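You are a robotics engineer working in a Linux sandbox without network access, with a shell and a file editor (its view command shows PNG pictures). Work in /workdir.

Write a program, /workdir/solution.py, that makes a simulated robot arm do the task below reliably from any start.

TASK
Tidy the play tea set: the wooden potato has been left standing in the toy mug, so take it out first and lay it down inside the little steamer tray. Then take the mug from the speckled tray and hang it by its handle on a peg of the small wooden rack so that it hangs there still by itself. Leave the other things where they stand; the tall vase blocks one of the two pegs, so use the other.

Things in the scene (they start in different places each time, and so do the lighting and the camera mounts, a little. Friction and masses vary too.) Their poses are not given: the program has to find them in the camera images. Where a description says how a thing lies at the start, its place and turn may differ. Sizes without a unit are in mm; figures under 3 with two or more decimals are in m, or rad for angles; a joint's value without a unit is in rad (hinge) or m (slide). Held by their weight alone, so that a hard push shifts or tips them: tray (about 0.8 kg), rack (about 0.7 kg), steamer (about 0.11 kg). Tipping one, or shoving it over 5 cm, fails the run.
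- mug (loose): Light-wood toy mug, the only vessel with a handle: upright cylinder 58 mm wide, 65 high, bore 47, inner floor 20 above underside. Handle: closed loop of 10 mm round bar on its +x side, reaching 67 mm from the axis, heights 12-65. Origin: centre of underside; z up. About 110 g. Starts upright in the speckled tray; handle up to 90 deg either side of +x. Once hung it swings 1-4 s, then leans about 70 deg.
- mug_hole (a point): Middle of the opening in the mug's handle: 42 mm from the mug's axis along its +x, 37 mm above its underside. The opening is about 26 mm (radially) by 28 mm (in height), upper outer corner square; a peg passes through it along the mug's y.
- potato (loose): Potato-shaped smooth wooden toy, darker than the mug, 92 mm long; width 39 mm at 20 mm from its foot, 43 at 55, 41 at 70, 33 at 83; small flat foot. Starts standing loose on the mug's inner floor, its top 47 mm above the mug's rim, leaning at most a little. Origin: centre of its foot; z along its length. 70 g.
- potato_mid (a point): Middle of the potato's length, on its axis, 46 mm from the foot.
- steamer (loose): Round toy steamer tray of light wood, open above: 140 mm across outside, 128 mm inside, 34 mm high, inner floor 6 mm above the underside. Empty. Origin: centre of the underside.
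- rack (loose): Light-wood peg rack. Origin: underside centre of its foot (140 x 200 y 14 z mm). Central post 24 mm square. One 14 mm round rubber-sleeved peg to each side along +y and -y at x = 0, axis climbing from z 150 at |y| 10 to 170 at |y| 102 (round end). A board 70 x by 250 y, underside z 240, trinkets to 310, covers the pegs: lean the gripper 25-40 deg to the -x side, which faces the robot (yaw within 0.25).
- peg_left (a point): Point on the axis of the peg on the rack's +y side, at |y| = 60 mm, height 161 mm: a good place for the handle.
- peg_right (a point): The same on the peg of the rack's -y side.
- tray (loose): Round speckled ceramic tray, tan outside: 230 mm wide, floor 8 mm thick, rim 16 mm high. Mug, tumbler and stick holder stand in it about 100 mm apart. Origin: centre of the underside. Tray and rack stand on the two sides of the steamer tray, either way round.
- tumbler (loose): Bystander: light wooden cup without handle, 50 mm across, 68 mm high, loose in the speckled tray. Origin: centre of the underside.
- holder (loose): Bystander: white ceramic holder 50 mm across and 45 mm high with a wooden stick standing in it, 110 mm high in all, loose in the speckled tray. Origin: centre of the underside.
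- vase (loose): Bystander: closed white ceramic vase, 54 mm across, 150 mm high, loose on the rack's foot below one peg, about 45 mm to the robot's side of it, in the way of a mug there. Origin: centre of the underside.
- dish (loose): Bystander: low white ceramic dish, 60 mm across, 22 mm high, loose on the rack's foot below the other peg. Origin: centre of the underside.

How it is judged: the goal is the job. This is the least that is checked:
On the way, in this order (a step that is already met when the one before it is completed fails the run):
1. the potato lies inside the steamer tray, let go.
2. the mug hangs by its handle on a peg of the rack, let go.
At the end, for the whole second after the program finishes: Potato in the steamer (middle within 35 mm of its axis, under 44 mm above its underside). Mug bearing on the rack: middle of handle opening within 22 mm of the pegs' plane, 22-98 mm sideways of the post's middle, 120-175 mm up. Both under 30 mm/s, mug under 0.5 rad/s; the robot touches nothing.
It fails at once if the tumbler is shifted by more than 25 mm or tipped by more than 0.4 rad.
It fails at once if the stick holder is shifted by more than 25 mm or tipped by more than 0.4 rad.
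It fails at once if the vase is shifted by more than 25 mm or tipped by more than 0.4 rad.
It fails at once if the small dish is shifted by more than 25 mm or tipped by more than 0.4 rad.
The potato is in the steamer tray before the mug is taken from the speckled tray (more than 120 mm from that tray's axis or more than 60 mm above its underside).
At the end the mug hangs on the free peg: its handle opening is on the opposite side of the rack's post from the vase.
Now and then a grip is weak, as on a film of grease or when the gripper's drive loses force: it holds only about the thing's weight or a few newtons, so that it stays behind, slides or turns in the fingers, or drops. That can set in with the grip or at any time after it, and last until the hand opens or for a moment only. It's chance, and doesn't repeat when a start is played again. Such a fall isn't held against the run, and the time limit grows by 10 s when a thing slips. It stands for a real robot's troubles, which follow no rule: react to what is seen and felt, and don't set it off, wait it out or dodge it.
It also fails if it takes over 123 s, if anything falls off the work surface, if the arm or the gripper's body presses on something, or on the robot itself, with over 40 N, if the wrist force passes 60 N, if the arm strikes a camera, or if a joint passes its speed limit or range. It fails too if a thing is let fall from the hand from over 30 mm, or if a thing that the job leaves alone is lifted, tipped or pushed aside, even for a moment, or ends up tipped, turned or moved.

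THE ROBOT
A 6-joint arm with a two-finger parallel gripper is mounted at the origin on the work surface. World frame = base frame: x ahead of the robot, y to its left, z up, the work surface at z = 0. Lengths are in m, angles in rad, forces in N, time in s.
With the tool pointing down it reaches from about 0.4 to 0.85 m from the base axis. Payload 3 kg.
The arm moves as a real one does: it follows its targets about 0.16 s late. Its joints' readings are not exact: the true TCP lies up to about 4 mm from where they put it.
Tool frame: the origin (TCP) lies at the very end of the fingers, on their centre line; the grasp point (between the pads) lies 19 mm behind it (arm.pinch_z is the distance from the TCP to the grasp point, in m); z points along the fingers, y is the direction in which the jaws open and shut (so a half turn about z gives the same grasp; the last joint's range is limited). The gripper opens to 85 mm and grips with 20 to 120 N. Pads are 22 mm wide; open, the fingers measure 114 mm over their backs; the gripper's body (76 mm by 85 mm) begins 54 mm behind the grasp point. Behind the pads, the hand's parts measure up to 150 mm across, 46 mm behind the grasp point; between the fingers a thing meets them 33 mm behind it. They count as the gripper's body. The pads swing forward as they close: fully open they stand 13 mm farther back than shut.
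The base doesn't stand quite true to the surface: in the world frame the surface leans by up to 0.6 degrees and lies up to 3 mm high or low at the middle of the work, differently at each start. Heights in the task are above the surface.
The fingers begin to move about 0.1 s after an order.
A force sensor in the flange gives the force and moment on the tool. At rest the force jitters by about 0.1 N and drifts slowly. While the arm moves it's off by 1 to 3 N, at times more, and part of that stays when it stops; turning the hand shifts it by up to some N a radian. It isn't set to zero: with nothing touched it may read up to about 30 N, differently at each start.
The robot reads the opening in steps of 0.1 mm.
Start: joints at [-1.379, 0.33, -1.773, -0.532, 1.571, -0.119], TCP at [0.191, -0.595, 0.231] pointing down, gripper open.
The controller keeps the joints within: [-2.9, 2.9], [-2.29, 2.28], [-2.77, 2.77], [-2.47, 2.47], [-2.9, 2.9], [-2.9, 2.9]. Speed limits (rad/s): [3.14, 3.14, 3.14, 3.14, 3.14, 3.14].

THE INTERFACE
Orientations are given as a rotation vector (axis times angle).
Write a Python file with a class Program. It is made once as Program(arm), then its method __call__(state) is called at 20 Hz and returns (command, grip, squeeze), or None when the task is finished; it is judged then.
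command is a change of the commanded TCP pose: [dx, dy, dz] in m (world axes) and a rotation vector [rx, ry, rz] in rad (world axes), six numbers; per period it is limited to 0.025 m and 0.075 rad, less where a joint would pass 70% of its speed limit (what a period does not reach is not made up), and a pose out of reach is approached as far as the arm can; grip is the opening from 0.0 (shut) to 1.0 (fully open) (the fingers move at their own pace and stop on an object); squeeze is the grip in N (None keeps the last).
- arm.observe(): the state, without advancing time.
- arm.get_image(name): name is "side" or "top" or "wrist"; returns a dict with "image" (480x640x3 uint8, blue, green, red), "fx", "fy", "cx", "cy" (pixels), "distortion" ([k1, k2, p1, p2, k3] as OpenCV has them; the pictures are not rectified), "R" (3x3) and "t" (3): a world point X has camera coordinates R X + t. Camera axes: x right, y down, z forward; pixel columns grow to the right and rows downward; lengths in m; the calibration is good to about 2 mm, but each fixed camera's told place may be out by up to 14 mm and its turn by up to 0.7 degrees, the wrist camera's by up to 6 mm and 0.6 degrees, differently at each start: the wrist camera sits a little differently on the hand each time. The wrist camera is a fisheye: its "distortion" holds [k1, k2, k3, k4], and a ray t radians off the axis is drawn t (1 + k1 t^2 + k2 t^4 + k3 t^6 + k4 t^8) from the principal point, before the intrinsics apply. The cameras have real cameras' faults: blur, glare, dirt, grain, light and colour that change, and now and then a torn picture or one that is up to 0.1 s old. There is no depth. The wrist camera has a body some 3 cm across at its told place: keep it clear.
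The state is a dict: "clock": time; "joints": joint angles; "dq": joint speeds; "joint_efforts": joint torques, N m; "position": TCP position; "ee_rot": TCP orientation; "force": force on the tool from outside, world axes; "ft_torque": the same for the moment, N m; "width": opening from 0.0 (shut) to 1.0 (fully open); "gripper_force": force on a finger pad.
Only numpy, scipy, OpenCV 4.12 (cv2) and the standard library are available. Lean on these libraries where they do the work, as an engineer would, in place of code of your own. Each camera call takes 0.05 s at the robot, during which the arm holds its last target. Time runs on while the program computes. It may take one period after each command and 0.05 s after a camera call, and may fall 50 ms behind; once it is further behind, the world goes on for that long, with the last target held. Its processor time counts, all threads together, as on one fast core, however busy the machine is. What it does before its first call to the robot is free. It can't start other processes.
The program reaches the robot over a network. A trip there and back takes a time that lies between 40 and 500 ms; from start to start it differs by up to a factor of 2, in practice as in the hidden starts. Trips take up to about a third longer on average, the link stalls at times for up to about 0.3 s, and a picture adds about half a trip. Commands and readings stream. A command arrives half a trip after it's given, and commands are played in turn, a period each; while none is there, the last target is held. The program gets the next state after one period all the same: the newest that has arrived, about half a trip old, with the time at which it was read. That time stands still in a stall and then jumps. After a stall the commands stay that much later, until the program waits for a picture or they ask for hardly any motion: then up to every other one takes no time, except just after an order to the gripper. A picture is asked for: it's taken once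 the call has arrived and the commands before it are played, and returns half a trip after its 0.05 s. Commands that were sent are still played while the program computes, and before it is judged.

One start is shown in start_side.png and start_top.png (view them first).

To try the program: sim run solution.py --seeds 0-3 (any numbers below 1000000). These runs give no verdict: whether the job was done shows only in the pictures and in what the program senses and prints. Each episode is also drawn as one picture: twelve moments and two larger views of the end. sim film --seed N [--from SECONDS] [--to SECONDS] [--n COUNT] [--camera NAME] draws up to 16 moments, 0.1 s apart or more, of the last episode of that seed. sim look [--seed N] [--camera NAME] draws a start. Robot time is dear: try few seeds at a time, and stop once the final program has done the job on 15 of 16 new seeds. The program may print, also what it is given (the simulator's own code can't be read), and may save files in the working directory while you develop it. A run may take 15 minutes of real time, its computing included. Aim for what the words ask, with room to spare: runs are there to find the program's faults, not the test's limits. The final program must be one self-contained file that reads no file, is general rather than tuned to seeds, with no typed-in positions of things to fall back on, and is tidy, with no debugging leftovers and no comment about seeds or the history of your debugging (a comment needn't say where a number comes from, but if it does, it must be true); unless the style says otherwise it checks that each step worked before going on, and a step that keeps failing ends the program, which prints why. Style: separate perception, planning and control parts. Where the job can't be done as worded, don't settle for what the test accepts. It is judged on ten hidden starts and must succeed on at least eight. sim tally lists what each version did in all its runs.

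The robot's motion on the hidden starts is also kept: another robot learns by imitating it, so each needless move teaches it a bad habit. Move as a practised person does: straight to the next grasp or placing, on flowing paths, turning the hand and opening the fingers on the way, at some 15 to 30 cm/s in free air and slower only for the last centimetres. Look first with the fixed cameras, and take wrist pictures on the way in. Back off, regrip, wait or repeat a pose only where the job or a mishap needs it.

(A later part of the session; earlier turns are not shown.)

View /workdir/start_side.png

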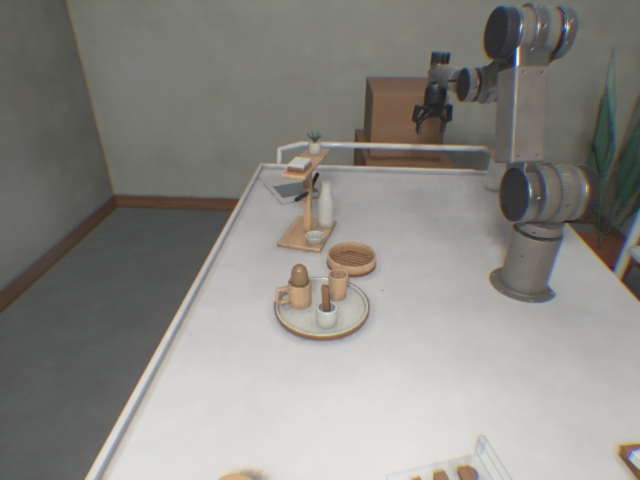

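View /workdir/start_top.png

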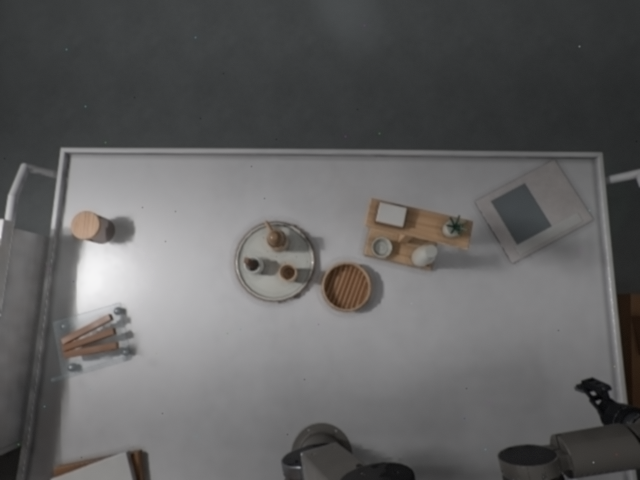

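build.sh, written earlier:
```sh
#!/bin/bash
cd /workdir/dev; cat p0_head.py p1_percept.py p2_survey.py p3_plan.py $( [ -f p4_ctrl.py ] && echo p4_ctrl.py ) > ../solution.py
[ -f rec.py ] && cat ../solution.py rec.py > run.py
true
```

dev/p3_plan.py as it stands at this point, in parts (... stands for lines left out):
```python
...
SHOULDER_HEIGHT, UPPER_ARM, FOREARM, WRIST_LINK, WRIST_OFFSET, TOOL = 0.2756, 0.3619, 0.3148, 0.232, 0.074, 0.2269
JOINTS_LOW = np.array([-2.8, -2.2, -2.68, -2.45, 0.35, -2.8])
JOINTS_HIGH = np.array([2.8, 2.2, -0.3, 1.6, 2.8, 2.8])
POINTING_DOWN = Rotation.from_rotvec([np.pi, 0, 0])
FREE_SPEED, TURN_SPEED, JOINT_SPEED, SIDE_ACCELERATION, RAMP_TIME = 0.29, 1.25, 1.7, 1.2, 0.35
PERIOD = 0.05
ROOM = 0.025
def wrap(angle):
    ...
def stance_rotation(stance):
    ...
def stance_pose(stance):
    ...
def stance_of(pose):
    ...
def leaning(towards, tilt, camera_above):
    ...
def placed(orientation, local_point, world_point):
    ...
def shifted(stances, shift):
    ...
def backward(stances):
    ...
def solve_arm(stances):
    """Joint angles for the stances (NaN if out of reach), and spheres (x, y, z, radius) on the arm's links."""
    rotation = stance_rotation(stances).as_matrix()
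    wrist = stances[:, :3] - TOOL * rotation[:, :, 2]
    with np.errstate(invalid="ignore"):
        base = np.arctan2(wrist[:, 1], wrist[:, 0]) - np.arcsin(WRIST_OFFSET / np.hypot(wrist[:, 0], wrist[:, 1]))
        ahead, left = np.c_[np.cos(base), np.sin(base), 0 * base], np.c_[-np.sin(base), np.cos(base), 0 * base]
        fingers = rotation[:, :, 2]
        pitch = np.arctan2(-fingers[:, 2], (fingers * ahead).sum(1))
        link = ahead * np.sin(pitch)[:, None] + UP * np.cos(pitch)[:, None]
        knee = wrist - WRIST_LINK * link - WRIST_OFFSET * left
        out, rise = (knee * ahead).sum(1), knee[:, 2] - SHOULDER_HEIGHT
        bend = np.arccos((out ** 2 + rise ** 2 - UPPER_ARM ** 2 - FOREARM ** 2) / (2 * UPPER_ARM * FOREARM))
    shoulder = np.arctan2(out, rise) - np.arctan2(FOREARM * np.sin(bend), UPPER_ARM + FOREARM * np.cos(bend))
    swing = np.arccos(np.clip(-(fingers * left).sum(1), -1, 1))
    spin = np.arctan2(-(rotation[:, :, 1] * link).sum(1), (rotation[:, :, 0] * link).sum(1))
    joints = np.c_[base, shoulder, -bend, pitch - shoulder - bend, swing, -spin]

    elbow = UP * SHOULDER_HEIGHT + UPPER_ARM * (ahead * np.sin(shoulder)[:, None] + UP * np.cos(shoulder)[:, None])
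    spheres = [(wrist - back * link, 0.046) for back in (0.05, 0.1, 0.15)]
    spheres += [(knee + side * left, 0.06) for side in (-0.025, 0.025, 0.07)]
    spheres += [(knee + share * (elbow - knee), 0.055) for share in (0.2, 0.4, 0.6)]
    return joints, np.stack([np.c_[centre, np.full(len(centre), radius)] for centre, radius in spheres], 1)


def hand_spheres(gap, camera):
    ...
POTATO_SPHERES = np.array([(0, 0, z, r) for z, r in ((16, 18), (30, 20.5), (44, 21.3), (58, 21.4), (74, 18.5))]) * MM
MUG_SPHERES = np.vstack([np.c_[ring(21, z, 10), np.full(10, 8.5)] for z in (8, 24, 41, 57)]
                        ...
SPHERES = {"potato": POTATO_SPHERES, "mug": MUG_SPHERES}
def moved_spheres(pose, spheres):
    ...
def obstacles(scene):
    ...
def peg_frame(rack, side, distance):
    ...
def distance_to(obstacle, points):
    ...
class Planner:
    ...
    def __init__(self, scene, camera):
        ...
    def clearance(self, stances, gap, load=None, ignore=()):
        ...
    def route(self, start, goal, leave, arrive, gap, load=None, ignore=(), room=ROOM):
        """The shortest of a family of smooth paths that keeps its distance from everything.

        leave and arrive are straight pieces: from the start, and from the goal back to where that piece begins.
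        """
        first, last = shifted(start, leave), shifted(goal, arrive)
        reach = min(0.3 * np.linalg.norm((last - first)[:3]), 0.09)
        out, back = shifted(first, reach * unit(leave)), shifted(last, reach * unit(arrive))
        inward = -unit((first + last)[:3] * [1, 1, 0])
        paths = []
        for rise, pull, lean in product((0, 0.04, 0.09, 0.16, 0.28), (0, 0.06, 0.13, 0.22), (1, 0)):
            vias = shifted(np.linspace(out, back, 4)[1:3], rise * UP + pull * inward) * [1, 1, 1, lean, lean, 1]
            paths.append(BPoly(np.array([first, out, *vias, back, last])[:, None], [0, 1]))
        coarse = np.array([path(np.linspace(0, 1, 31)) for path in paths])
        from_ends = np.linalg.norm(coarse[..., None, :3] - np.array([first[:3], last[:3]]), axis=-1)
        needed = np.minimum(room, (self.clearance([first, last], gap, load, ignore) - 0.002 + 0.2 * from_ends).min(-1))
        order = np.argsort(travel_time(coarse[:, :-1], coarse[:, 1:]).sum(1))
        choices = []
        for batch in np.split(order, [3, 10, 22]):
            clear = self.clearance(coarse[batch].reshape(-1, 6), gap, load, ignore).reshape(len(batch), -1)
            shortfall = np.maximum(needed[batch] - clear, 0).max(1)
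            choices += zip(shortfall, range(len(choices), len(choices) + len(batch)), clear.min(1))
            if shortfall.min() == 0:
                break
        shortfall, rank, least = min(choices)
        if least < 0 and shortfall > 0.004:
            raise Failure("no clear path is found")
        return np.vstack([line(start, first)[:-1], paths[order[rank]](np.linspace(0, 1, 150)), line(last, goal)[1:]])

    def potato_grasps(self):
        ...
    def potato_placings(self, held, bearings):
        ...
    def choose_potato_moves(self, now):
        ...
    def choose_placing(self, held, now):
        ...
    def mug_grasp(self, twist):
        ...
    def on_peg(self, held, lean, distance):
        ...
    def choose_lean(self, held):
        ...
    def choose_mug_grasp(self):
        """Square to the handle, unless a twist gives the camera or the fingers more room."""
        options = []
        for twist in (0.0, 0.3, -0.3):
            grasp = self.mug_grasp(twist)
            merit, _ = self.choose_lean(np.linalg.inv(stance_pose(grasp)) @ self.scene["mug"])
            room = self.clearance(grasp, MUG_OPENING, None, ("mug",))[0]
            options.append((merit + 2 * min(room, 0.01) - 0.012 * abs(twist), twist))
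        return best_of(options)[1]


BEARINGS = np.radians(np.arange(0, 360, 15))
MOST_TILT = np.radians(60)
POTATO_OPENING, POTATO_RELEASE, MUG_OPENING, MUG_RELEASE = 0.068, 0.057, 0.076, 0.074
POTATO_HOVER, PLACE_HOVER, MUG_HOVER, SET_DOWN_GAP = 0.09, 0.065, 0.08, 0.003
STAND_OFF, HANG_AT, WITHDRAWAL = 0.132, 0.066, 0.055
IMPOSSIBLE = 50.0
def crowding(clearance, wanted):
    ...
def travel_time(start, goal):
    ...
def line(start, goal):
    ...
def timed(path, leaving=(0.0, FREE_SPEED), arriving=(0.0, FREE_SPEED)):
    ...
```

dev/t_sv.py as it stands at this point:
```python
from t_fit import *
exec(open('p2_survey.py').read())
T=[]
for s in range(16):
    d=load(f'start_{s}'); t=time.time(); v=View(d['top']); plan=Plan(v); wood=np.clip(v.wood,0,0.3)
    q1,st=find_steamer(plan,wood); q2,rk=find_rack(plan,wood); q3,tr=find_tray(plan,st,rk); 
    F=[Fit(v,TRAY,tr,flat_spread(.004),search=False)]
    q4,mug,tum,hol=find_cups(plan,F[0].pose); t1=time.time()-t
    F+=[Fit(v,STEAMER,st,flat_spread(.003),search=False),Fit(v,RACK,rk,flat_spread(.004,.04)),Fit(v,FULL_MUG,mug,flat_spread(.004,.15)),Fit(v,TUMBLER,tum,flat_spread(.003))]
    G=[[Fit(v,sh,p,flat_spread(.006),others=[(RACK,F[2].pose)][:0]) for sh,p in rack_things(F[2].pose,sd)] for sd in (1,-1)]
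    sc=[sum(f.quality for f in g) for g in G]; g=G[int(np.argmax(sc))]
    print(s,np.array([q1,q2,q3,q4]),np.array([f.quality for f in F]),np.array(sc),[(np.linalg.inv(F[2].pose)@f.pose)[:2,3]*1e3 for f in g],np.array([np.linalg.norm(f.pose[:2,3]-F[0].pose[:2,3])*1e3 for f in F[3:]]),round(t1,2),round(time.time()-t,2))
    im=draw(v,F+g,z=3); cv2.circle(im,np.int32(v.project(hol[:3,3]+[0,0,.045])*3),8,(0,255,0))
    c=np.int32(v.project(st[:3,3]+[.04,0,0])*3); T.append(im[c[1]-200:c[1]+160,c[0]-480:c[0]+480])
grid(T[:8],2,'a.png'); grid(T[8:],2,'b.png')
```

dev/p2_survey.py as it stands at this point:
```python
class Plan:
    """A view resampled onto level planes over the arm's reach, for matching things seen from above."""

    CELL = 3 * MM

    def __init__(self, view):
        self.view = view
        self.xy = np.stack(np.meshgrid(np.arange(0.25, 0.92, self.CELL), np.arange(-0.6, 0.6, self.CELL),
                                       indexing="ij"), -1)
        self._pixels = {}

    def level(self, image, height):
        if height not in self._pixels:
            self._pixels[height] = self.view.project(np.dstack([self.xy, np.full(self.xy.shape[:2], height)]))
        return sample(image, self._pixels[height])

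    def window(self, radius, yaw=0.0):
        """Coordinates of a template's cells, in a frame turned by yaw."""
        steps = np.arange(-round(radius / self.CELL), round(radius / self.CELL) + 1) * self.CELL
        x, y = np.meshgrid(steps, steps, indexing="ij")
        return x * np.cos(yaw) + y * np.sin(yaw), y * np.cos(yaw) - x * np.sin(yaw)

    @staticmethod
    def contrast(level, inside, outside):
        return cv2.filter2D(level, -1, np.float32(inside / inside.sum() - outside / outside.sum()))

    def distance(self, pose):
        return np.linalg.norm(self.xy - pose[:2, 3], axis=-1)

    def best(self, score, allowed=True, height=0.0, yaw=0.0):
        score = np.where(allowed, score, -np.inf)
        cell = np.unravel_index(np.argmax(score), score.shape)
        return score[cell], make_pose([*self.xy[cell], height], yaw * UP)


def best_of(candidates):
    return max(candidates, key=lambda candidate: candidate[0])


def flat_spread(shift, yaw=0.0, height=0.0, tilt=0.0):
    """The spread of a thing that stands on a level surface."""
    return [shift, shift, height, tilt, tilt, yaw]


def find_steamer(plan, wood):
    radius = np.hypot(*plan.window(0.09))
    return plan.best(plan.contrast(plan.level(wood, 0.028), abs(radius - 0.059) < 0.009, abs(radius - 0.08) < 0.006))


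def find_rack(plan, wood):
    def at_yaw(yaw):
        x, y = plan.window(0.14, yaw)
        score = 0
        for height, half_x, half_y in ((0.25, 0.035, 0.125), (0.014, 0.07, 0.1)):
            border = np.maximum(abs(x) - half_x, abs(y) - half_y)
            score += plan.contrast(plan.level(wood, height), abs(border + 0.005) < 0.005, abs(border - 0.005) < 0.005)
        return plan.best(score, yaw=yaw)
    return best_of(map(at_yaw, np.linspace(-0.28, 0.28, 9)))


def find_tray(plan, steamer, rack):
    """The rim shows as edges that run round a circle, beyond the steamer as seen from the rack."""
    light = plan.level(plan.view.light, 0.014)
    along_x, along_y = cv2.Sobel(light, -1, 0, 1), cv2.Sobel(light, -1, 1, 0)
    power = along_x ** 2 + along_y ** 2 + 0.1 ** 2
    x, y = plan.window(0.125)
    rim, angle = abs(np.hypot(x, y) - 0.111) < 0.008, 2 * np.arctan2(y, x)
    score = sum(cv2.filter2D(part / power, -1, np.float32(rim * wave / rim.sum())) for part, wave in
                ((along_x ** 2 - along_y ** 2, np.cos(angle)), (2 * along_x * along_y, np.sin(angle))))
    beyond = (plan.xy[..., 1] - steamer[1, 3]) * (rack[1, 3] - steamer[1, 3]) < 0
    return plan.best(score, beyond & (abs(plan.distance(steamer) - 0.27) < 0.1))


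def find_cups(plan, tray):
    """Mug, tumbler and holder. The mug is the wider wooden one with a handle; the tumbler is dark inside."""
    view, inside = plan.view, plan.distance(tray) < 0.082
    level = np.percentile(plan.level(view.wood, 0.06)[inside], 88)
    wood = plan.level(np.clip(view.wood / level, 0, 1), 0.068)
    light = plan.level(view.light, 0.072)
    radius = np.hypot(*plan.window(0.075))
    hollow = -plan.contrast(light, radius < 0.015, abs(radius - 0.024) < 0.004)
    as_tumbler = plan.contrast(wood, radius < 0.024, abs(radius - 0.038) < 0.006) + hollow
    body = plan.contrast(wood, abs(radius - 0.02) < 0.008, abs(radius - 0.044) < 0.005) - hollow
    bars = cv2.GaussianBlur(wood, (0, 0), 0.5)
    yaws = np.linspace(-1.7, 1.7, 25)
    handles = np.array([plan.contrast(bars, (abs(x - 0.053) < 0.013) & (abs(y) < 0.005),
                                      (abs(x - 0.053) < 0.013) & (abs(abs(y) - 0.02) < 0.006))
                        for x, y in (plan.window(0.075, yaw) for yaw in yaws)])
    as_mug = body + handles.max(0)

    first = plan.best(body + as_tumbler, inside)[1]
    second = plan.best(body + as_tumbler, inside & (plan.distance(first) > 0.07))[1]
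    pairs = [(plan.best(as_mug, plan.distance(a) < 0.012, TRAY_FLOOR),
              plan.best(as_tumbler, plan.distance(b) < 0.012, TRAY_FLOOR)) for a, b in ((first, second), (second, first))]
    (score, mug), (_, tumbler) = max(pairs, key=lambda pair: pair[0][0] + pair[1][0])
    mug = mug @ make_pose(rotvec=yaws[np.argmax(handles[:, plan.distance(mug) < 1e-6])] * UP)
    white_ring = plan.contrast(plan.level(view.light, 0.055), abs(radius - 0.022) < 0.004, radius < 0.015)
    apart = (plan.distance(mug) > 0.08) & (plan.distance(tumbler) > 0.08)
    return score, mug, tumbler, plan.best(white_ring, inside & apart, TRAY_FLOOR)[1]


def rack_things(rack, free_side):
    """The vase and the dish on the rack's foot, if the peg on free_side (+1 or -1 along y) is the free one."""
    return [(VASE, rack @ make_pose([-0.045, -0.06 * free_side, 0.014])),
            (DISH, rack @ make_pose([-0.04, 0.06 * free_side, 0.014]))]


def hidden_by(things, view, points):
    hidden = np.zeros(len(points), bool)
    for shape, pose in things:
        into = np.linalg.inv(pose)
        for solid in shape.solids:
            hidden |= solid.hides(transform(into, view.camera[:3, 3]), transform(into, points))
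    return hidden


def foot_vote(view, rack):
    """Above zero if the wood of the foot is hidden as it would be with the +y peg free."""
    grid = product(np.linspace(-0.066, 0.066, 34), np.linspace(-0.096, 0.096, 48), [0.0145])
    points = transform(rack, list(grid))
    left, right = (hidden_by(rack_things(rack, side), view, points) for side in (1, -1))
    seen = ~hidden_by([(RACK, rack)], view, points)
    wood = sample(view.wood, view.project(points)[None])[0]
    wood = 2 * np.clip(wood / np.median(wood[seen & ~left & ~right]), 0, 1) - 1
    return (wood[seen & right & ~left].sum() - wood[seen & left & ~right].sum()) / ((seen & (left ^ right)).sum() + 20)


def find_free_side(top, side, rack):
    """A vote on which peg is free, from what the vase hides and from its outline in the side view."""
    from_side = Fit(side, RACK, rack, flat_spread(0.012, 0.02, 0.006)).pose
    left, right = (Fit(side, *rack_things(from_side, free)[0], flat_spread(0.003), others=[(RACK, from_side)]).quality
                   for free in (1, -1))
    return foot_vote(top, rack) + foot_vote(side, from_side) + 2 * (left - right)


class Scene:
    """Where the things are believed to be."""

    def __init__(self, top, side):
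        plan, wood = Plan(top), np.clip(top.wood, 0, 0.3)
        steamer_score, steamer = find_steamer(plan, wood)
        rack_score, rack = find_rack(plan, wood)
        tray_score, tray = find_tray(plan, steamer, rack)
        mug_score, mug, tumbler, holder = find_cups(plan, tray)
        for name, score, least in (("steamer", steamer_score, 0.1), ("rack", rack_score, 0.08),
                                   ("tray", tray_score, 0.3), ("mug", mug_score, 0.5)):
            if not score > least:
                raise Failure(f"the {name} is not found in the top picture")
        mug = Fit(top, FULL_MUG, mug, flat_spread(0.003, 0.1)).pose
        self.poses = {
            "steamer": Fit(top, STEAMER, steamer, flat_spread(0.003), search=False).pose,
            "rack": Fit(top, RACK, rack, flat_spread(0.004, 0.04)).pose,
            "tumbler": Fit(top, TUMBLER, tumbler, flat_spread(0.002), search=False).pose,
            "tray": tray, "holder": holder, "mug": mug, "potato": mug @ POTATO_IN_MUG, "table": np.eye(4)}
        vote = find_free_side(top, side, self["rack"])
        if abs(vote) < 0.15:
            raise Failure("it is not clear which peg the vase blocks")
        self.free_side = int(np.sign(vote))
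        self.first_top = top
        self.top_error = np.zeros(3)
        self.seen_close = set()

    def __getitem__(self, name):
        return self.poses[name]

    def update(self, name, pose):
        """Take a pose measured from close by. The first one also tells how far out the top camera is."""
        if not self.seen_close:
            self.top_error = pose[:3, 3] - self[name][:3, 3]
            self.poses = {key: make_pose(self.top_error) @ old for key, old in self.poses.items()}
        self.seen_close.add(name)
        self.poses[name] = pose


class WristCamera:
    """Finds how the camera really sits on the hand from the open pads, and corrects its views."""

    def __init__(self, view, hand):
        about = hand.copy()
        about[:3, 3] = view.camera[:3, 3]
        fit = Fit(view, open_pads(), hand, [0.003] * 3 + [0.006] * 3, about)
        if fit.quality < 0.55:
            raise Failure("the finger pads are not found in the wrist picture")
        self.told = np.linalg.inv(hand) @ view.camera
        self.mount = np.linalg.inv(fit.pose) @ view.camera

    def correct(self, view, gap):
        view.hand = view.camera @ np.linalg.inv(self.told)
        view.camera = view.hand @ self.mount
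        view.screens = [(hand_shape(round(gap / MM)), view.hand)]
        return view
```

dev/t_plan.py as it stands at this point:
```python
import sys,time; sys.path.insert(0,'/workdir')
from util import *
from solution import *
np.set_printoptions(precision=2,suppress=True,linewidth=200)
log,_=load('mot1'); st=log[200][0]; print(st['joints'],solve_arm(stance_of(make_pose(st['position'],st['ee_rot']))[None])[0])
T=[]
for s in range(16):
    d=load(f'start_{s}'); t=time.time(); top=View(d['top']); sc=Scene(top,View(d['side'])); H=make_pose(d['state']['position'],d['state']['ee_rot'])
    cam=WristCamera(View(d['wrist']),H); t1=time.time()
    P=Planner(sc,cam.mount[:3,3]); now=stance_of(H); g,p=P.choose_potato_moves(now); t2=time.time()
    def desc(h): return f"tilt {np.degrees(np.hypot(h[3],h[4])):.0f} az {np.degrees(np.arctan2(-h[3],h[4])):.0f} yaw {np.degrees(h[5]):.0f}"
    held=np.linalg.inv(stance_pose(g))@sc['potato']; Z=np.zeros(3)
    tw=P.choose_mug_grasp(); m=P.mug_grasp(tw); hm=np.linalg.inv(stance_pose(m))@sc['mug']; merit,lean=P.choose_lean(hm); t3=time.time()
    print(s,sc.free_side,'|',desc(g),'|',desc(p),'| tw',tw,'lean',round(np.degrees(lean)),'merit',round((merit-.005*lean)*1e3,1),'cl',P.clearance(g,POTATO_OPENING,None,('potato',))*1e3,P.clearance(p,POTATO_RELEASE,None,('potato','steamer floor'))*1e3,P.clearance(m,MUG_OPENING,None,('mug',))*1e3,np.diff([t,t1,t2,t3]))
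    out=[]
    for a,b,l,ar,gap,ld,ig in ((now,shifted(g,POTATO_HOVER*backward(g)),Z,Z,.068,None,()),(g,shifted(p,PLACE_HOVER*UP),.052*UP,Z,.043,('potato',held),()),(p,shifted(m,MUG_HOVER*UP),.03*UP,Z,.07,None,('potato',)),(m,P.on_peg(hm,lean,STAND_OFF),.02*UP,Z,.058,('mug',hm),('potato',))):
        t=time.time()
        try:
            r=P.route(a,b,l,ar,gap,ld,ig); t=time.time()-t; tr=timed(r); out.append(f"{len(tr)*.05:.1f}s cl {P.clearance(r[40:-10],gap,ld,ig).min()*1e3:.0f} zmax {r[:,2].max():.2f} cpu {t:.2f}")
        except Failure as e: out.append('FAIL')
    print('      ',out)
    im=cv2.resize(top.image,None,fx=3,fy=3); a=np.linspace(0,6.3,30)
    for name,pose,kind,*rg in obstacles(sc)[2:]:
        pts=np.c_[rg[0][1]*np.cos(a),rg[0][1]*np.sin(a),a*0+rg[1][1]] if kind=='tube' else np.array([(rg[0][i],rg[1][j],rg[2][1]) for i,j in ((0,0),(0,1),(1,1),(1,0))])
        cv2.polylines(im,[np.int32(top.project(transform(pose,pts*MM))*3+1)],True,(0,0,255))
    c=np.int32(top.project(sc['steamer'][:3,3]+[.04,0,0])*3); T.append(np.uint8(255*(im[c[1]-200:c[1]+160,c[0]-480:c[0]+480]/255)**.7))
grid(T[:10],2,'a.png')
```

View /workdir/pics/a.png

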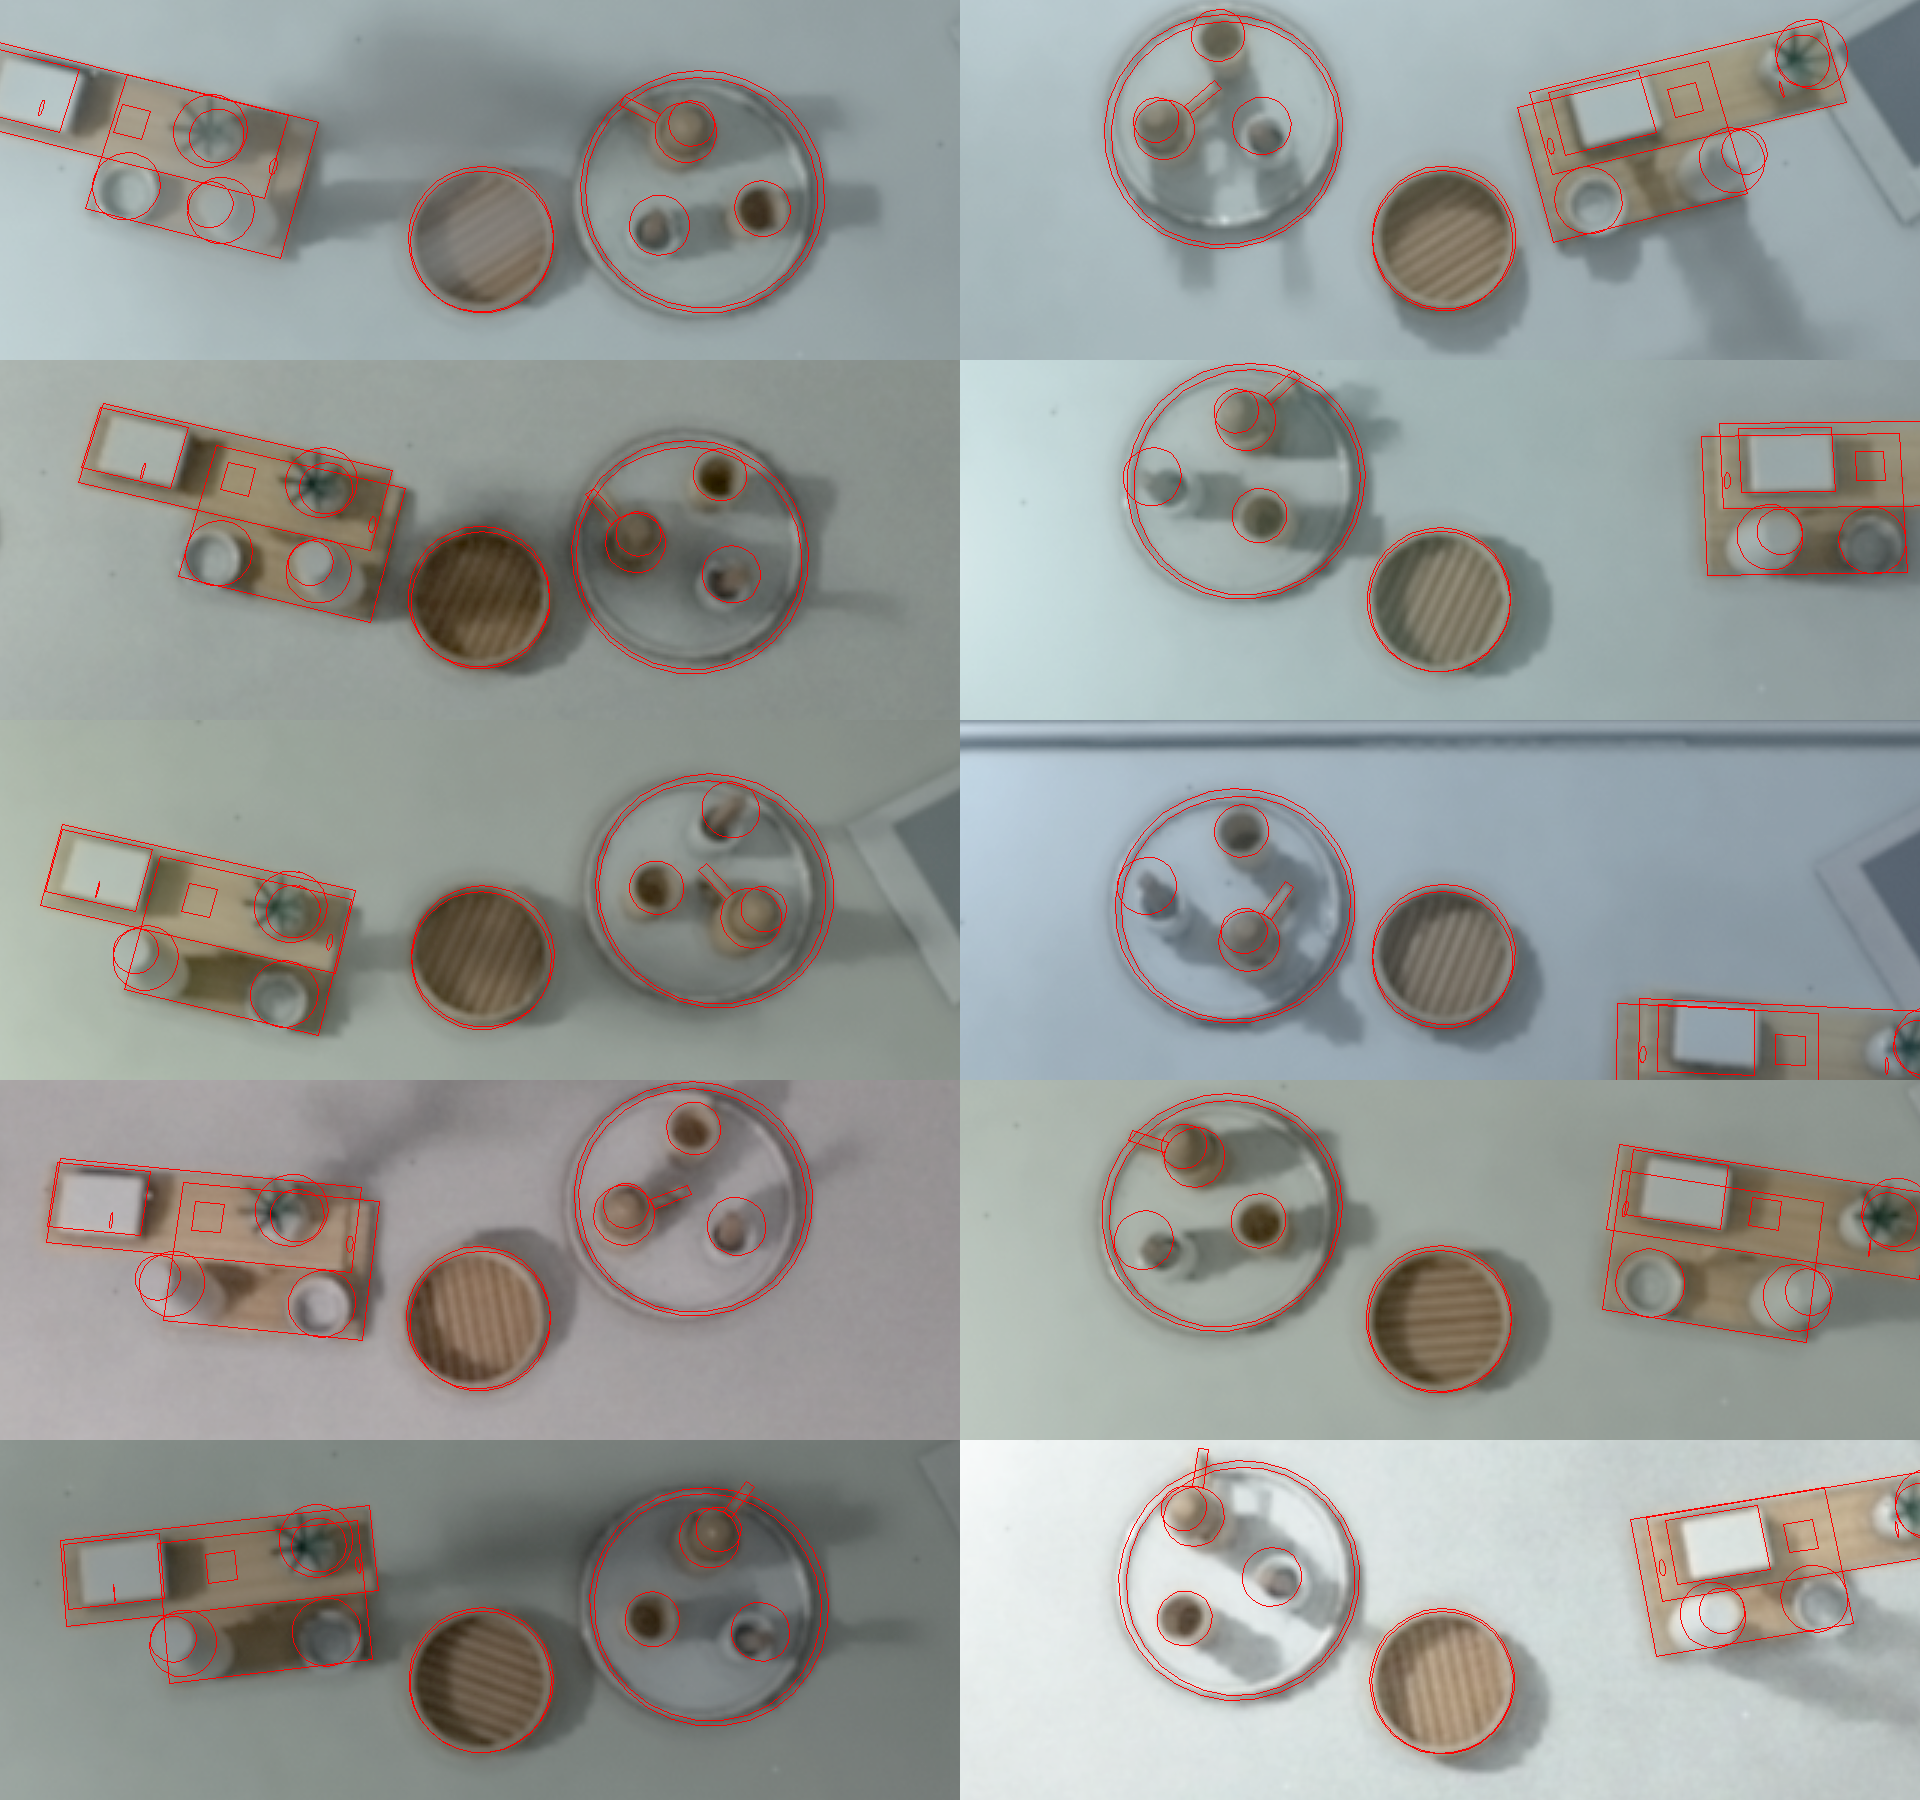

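```bash
cd /workdir/dev; python3 - <<'E'
s=open('p3_plan.py').read()
s=s.replace("swing, -spin]","swing, spin]")
a=s.index("        paths = []\n"); b=s.index("        coarse = np.array")
s=s[:a]+'''        hooks = (0,) if np.any(arrive) else (0, 0.07, 0.14)
        paths = []
        for rise, pull, hook, lean in product((0, 0.04, 0.09, 0.16, 0.28), (0, 0.06, 0.13), hooks, (1, 0)):
            corner = shifted(back, hook * inward)
            vias = shifted(np.linspace(out, corner, 4)[1:3], rise * UP + pull * inward) * [1, 1, 1, lean, lean, 1]
            paths.append(BPoly(np.array([first, out, *vias, corner, last])[:, None], [0, 1]))
'''+s[b:]
s=s.replace("np.split(order, [3, 10, 22])","np.array_split(order, len(order) // 6)")
s=s.replace('''        inward = -unit((first + last)[:3] * [1, 1, 0])
''','''        inward = -self.scene["rack"][:3, 0]
''')
s=s.replace('self.clearance(grasp, MUG_OPENING, None, ("mug",))','self.clearance(grasp, MUG_OPENING, None, ("mug", "potato"))')
open('p3_plan.py','w').write(s)
s=open('p2_survey.py').read()
s=s.replace('''    beyond = (plan.xy''','''    tan = plan.level(np.clip(plan.view.wood, 0, 0.08), 0.012) / 0.08
    score += 2 * plan.contrast(tan, abs(np.hypot(x, y) - 0.116) < 0.004, abs(abs(np.hypot(x, y) - 0.116) - 0.012) < 0.003)
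    beyond = (plan.xy''').replace("plan.window(0.125)","plan.window(0.135)").replace("abs(np.hypot(x, y) - 0.111) < 0.008","abs(np.hypot(x, y) - 0.113) < 0.008").replace('"""The rim shows as edges that run round a circle','"""The rim shows as a tan ring with edges that run round it')
open('p2_survey.py','w').write(s)
s=open('t_plan.py').read().replace("None,('mug',))*1e3","None,('mug','potato'))*1e3")
open('t_plan.py','w').write(s)
E
./build.sh; python3 t_plan.py | cut -c1-200
```

View /workdir/pics/a.png

```text
[-0.08  0.1  -2.04 -0.35  1.55 -0.07] [[-0.08  0.1  -2.04 -0.35  1.55 -0.07]]
0 1 | tilt 55 az 45 yaw 45 | tilt 35 az -120 yaw 60 | tw -0.3 lean 40 merit 20.0 cl [13.38] [12.69] [5.78] [0.61 0.19 0.06]
       ['2.7s cl 26 zmax 0.23 cpu 0.02', '2.0s cl 28 zmax 0.17 cpu 0.02', '1.4s cl 28 zmax 0.14 cpu 0.02', '3.5s cl 18 zmax 0.32 cpu 0.20']
1 1 | tilt 45 az 90 yaw -90 | tilt 45 az -120 yaw -120 | tw 0.0 lean 40 merit 20.0 cl [13.74] [6.06] [25.47] [0.86 0.19 0.07]
       ['3.7s cl 32 zmax 0.23 cpu 0.02', '2.0s cl 29 zmax 0.20 cpu 0.03', '1.8s cl 33 zmax 0.15 cpu 0.02', '3.0s cl 16 zmax 0.32 cpu 0.19']
2 1 | tilt 45 az 30 yaw 30 | tilt 45 az -135 yaw 45 | tw 0.0 lean 40 merit 20.0 cl [13.74] [6.06] [19.32] [0.7  0.2  0.06]
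       ['2.9s cl 34 zmax 0.23 cpu 0.02', '2.2s cl 22 zmax 0.16 cpu 0.02', '1.4s cl 42 zmax 0.12 cpu 0.02', '3.2s cl 19 zmax 0.32 cpu 0.19']
3 -1 | tilt 55 az -60 yaw -60 | tilt 35 az 120 yaw -60 | tw 0.0 lean 40 merit 20.0 cl [13.38] [12.69] [22.54] [0.8  0.19 0.06]
       ['3.5s cl 36 zmax 0.25 cpu 0.04', '2.0s cl 32 zmax 0.18 cpu 0.02', '1.5s cl 55 zmax 0.12 cpu 0.02', '3.7s cl 18 zmax 0.32 cpu 0.19']
4 -1 | tilt 45 az 135 yaw -45 | tilt 45 az 0 yaw -0 | tw 0.0 lean 35 merit 16.6 cl [11.29] [6.06] [29.74] [0.69 0.17 0.06]
       ['2.0s cl 57 zmax 0.23 cpu 0.02', '2.1s cl 33 zmax 0.18 cpu 0.02', '1.5s cl 43 zmax 0.12 cpu 0.02', '2.5s cl 21 zmax 0.25 cpu 0.16']
5 1 | tilt 55 az -60 yaw -60 | tilt 35 az 135 yaw -45 | tw -0.3 lean 36 merit 14.5 cl [13.38] [12.69] [7.41] [0.66 0.2  0.04]
       ['3.4s cl 41 zmax 0.29 cpu 0.06', '2.0s cl 25 zmax 0.17 cpu 0.02', '1.2s cl 35 zmax 0.12 cpu 0.02', '1.8s cl 15 zmax 0.15 cpu 0.02']
6 -1 | tilt 45 az 60 yaw -120 | tilt 45 az -90 yaw -90 | tw 0.0 lean 40 merit 20.0 cl [13.74] [6.06] [32.87] [0.68 0.13 0.04]
       ['3.0s cl 36 zmax 0.23 cpu 0.01', '1.9s cl 23 zmax 0.16 cpu 0.01', '1.2s cl 51 zmax 0.12 cpu 0.01', '1.7s cl 16 zmax 0.15 cpu 0.03']
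7 1 | tilt 45 az -30 yaw -30 | tilt 45 az -120 yaw 60 | tw 0.3 lean 36 merit 12.8 cl [12.27] [6.06] [0.96] [0.66 0.16 0.05]
       ['3.7s cl 22 zmax 0.25 cpu 0.02', '2.1s cl 35 zmax 0.18 cpu 0.01', '1.6s cl 29 zmax 0.13 cpu 0.01', '2.1s cl 21 zmax 0.17 cpu 0.03']
8 -1 | tilt 45 az 105 yaw -75 | tilt 45 az -30 yaw -30 | tw 0.0 lean 35 merit 11.6 cl [13.74] [6.06] [13.27] [0.76 0.15 0.04]
       ['2.4s cl 42 zmax 0.23 cpu 0.01', '2.0s cl 33 zmax 0.18 cpu 0.01', '1.5s cl 33 zmax 0.12 cpu 0.02', '1.9s cl 24 zmax 0.17 cpu 0.04']
9 -1 | tilt 55 az 120 yaw -60 | tilt 35 az -15 yaw -15 | tw 0.0 lean 40 merit 20.0 cl [13.38] [12.69] [17.22] [0.79 0.18 0.06]
       ['3.8s cl 31 zmax 0.25 cpu 0.04', '2.0s cl 24 zmax 0.20 cpu 0.02', '1.6s cl 26 zmax 0.15 cpu 0.02', '3.6s cl 11 zmax 0.32 cpu 0.18']
10 -1 | tilt 45 az 120 yaw -60 | tilt 45 az -30 yaw -30 | tw 0.0 lean 38 merit 18.8 cl [13.74] [6.06] [32.63] [0.76 0.2  0.05]
       ['2.4s cl 48 zmax 0.23 cpu 0.02', '2.1s cl 26 zmax 0.17 cpu 0.02', '1.4s cl 48 zmax 0.12 cpu 0.02', '1.8s cl 16 zmax 0.15 cpu 0.02']
11 1 | tilt 45 az 105 yaw -75 | tilt 45 az 0 yaw -0 | tw 0.0 lean 40 merit 20.0 cl [12.38] [6.06] [22.16] [0.68 0.19 0.06]
       ['2.2s cl 31 zmax 0.23 cpu 0.02', '2.2s cl 22 zmax 0.16 cpu 0.02', '1.2s cl 38 zmax 0.12 cpu 0.02', '3.1s cl 21 zmax 0.25 cpu 0.14']
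12 1 | tilt 55 az -45 yaw -45 | tilt 35 az 120 yaw -60 | tw 0.0 lean 40 merit 20.0 cl [13.38] [12.69] [16.06] [0.65 0.19 0.06]
       ['3.6s cl 27 zmax 0.23 cpu 0.03', '2.1s cl 29 zmax 0.17 cpu 0.02', '1.4s cl 36 zmax 0.12 cpu 0.02', '1.7s cl 15 zmax 0.15 cpu 0.02']
13 1 | tilt 55 az -45 yaw -45 | tilt 35 az 120 yaw -60 | tw 0.0 lean 40 merit 20.0 cl [13.38] [12.69] [22.02] [0.69 0.18 0.06]
       ['3.6s cl 25 zmax 0.23 cpu 0.06', '2.1s cl 29 zmax 0.17 cpu 0.02', '1.4s cl 42 zmax 0.12 cpu 0.02', '1.6s cl 15 zmax 0.15 cpu 0.02']
14 -1 | tilt 55 az -60 yaw -60 | tilt 35 az 120 yaw -60 | tw 0.0 lean 40 merit 20.0 cl [13.38] [12.69] [16.94] [0.73 0.19 0.08]
       ['3.9s cl 48 zmax 0.36 cpu 0.13', '2.0s cl 33 zmax 0.18 cpu 0.02', '1.5s cl 47 zmax 0.12 cpu 0.02', '3.5s cl 18 zmax 0.32 cpu 0.17']
15 1 | tilt 45 az 90 yaw -90 | tilt 45 az -45 yaw -45 | tw 0.0 lean 40 merit 20.0 cl [13.74] [6.06] [20.7] [0.77 0.21 0.06]
       ['2.7s cl 37 zmax 0.23 cpu 0.02', '2.0s cl 32 zmax 0.18 cpu 0.03', '1.4s cl 35 zmax 0.12 cpu 0.02', '3.4s cl 18 zmax 0.32 cpu 0.19']
```

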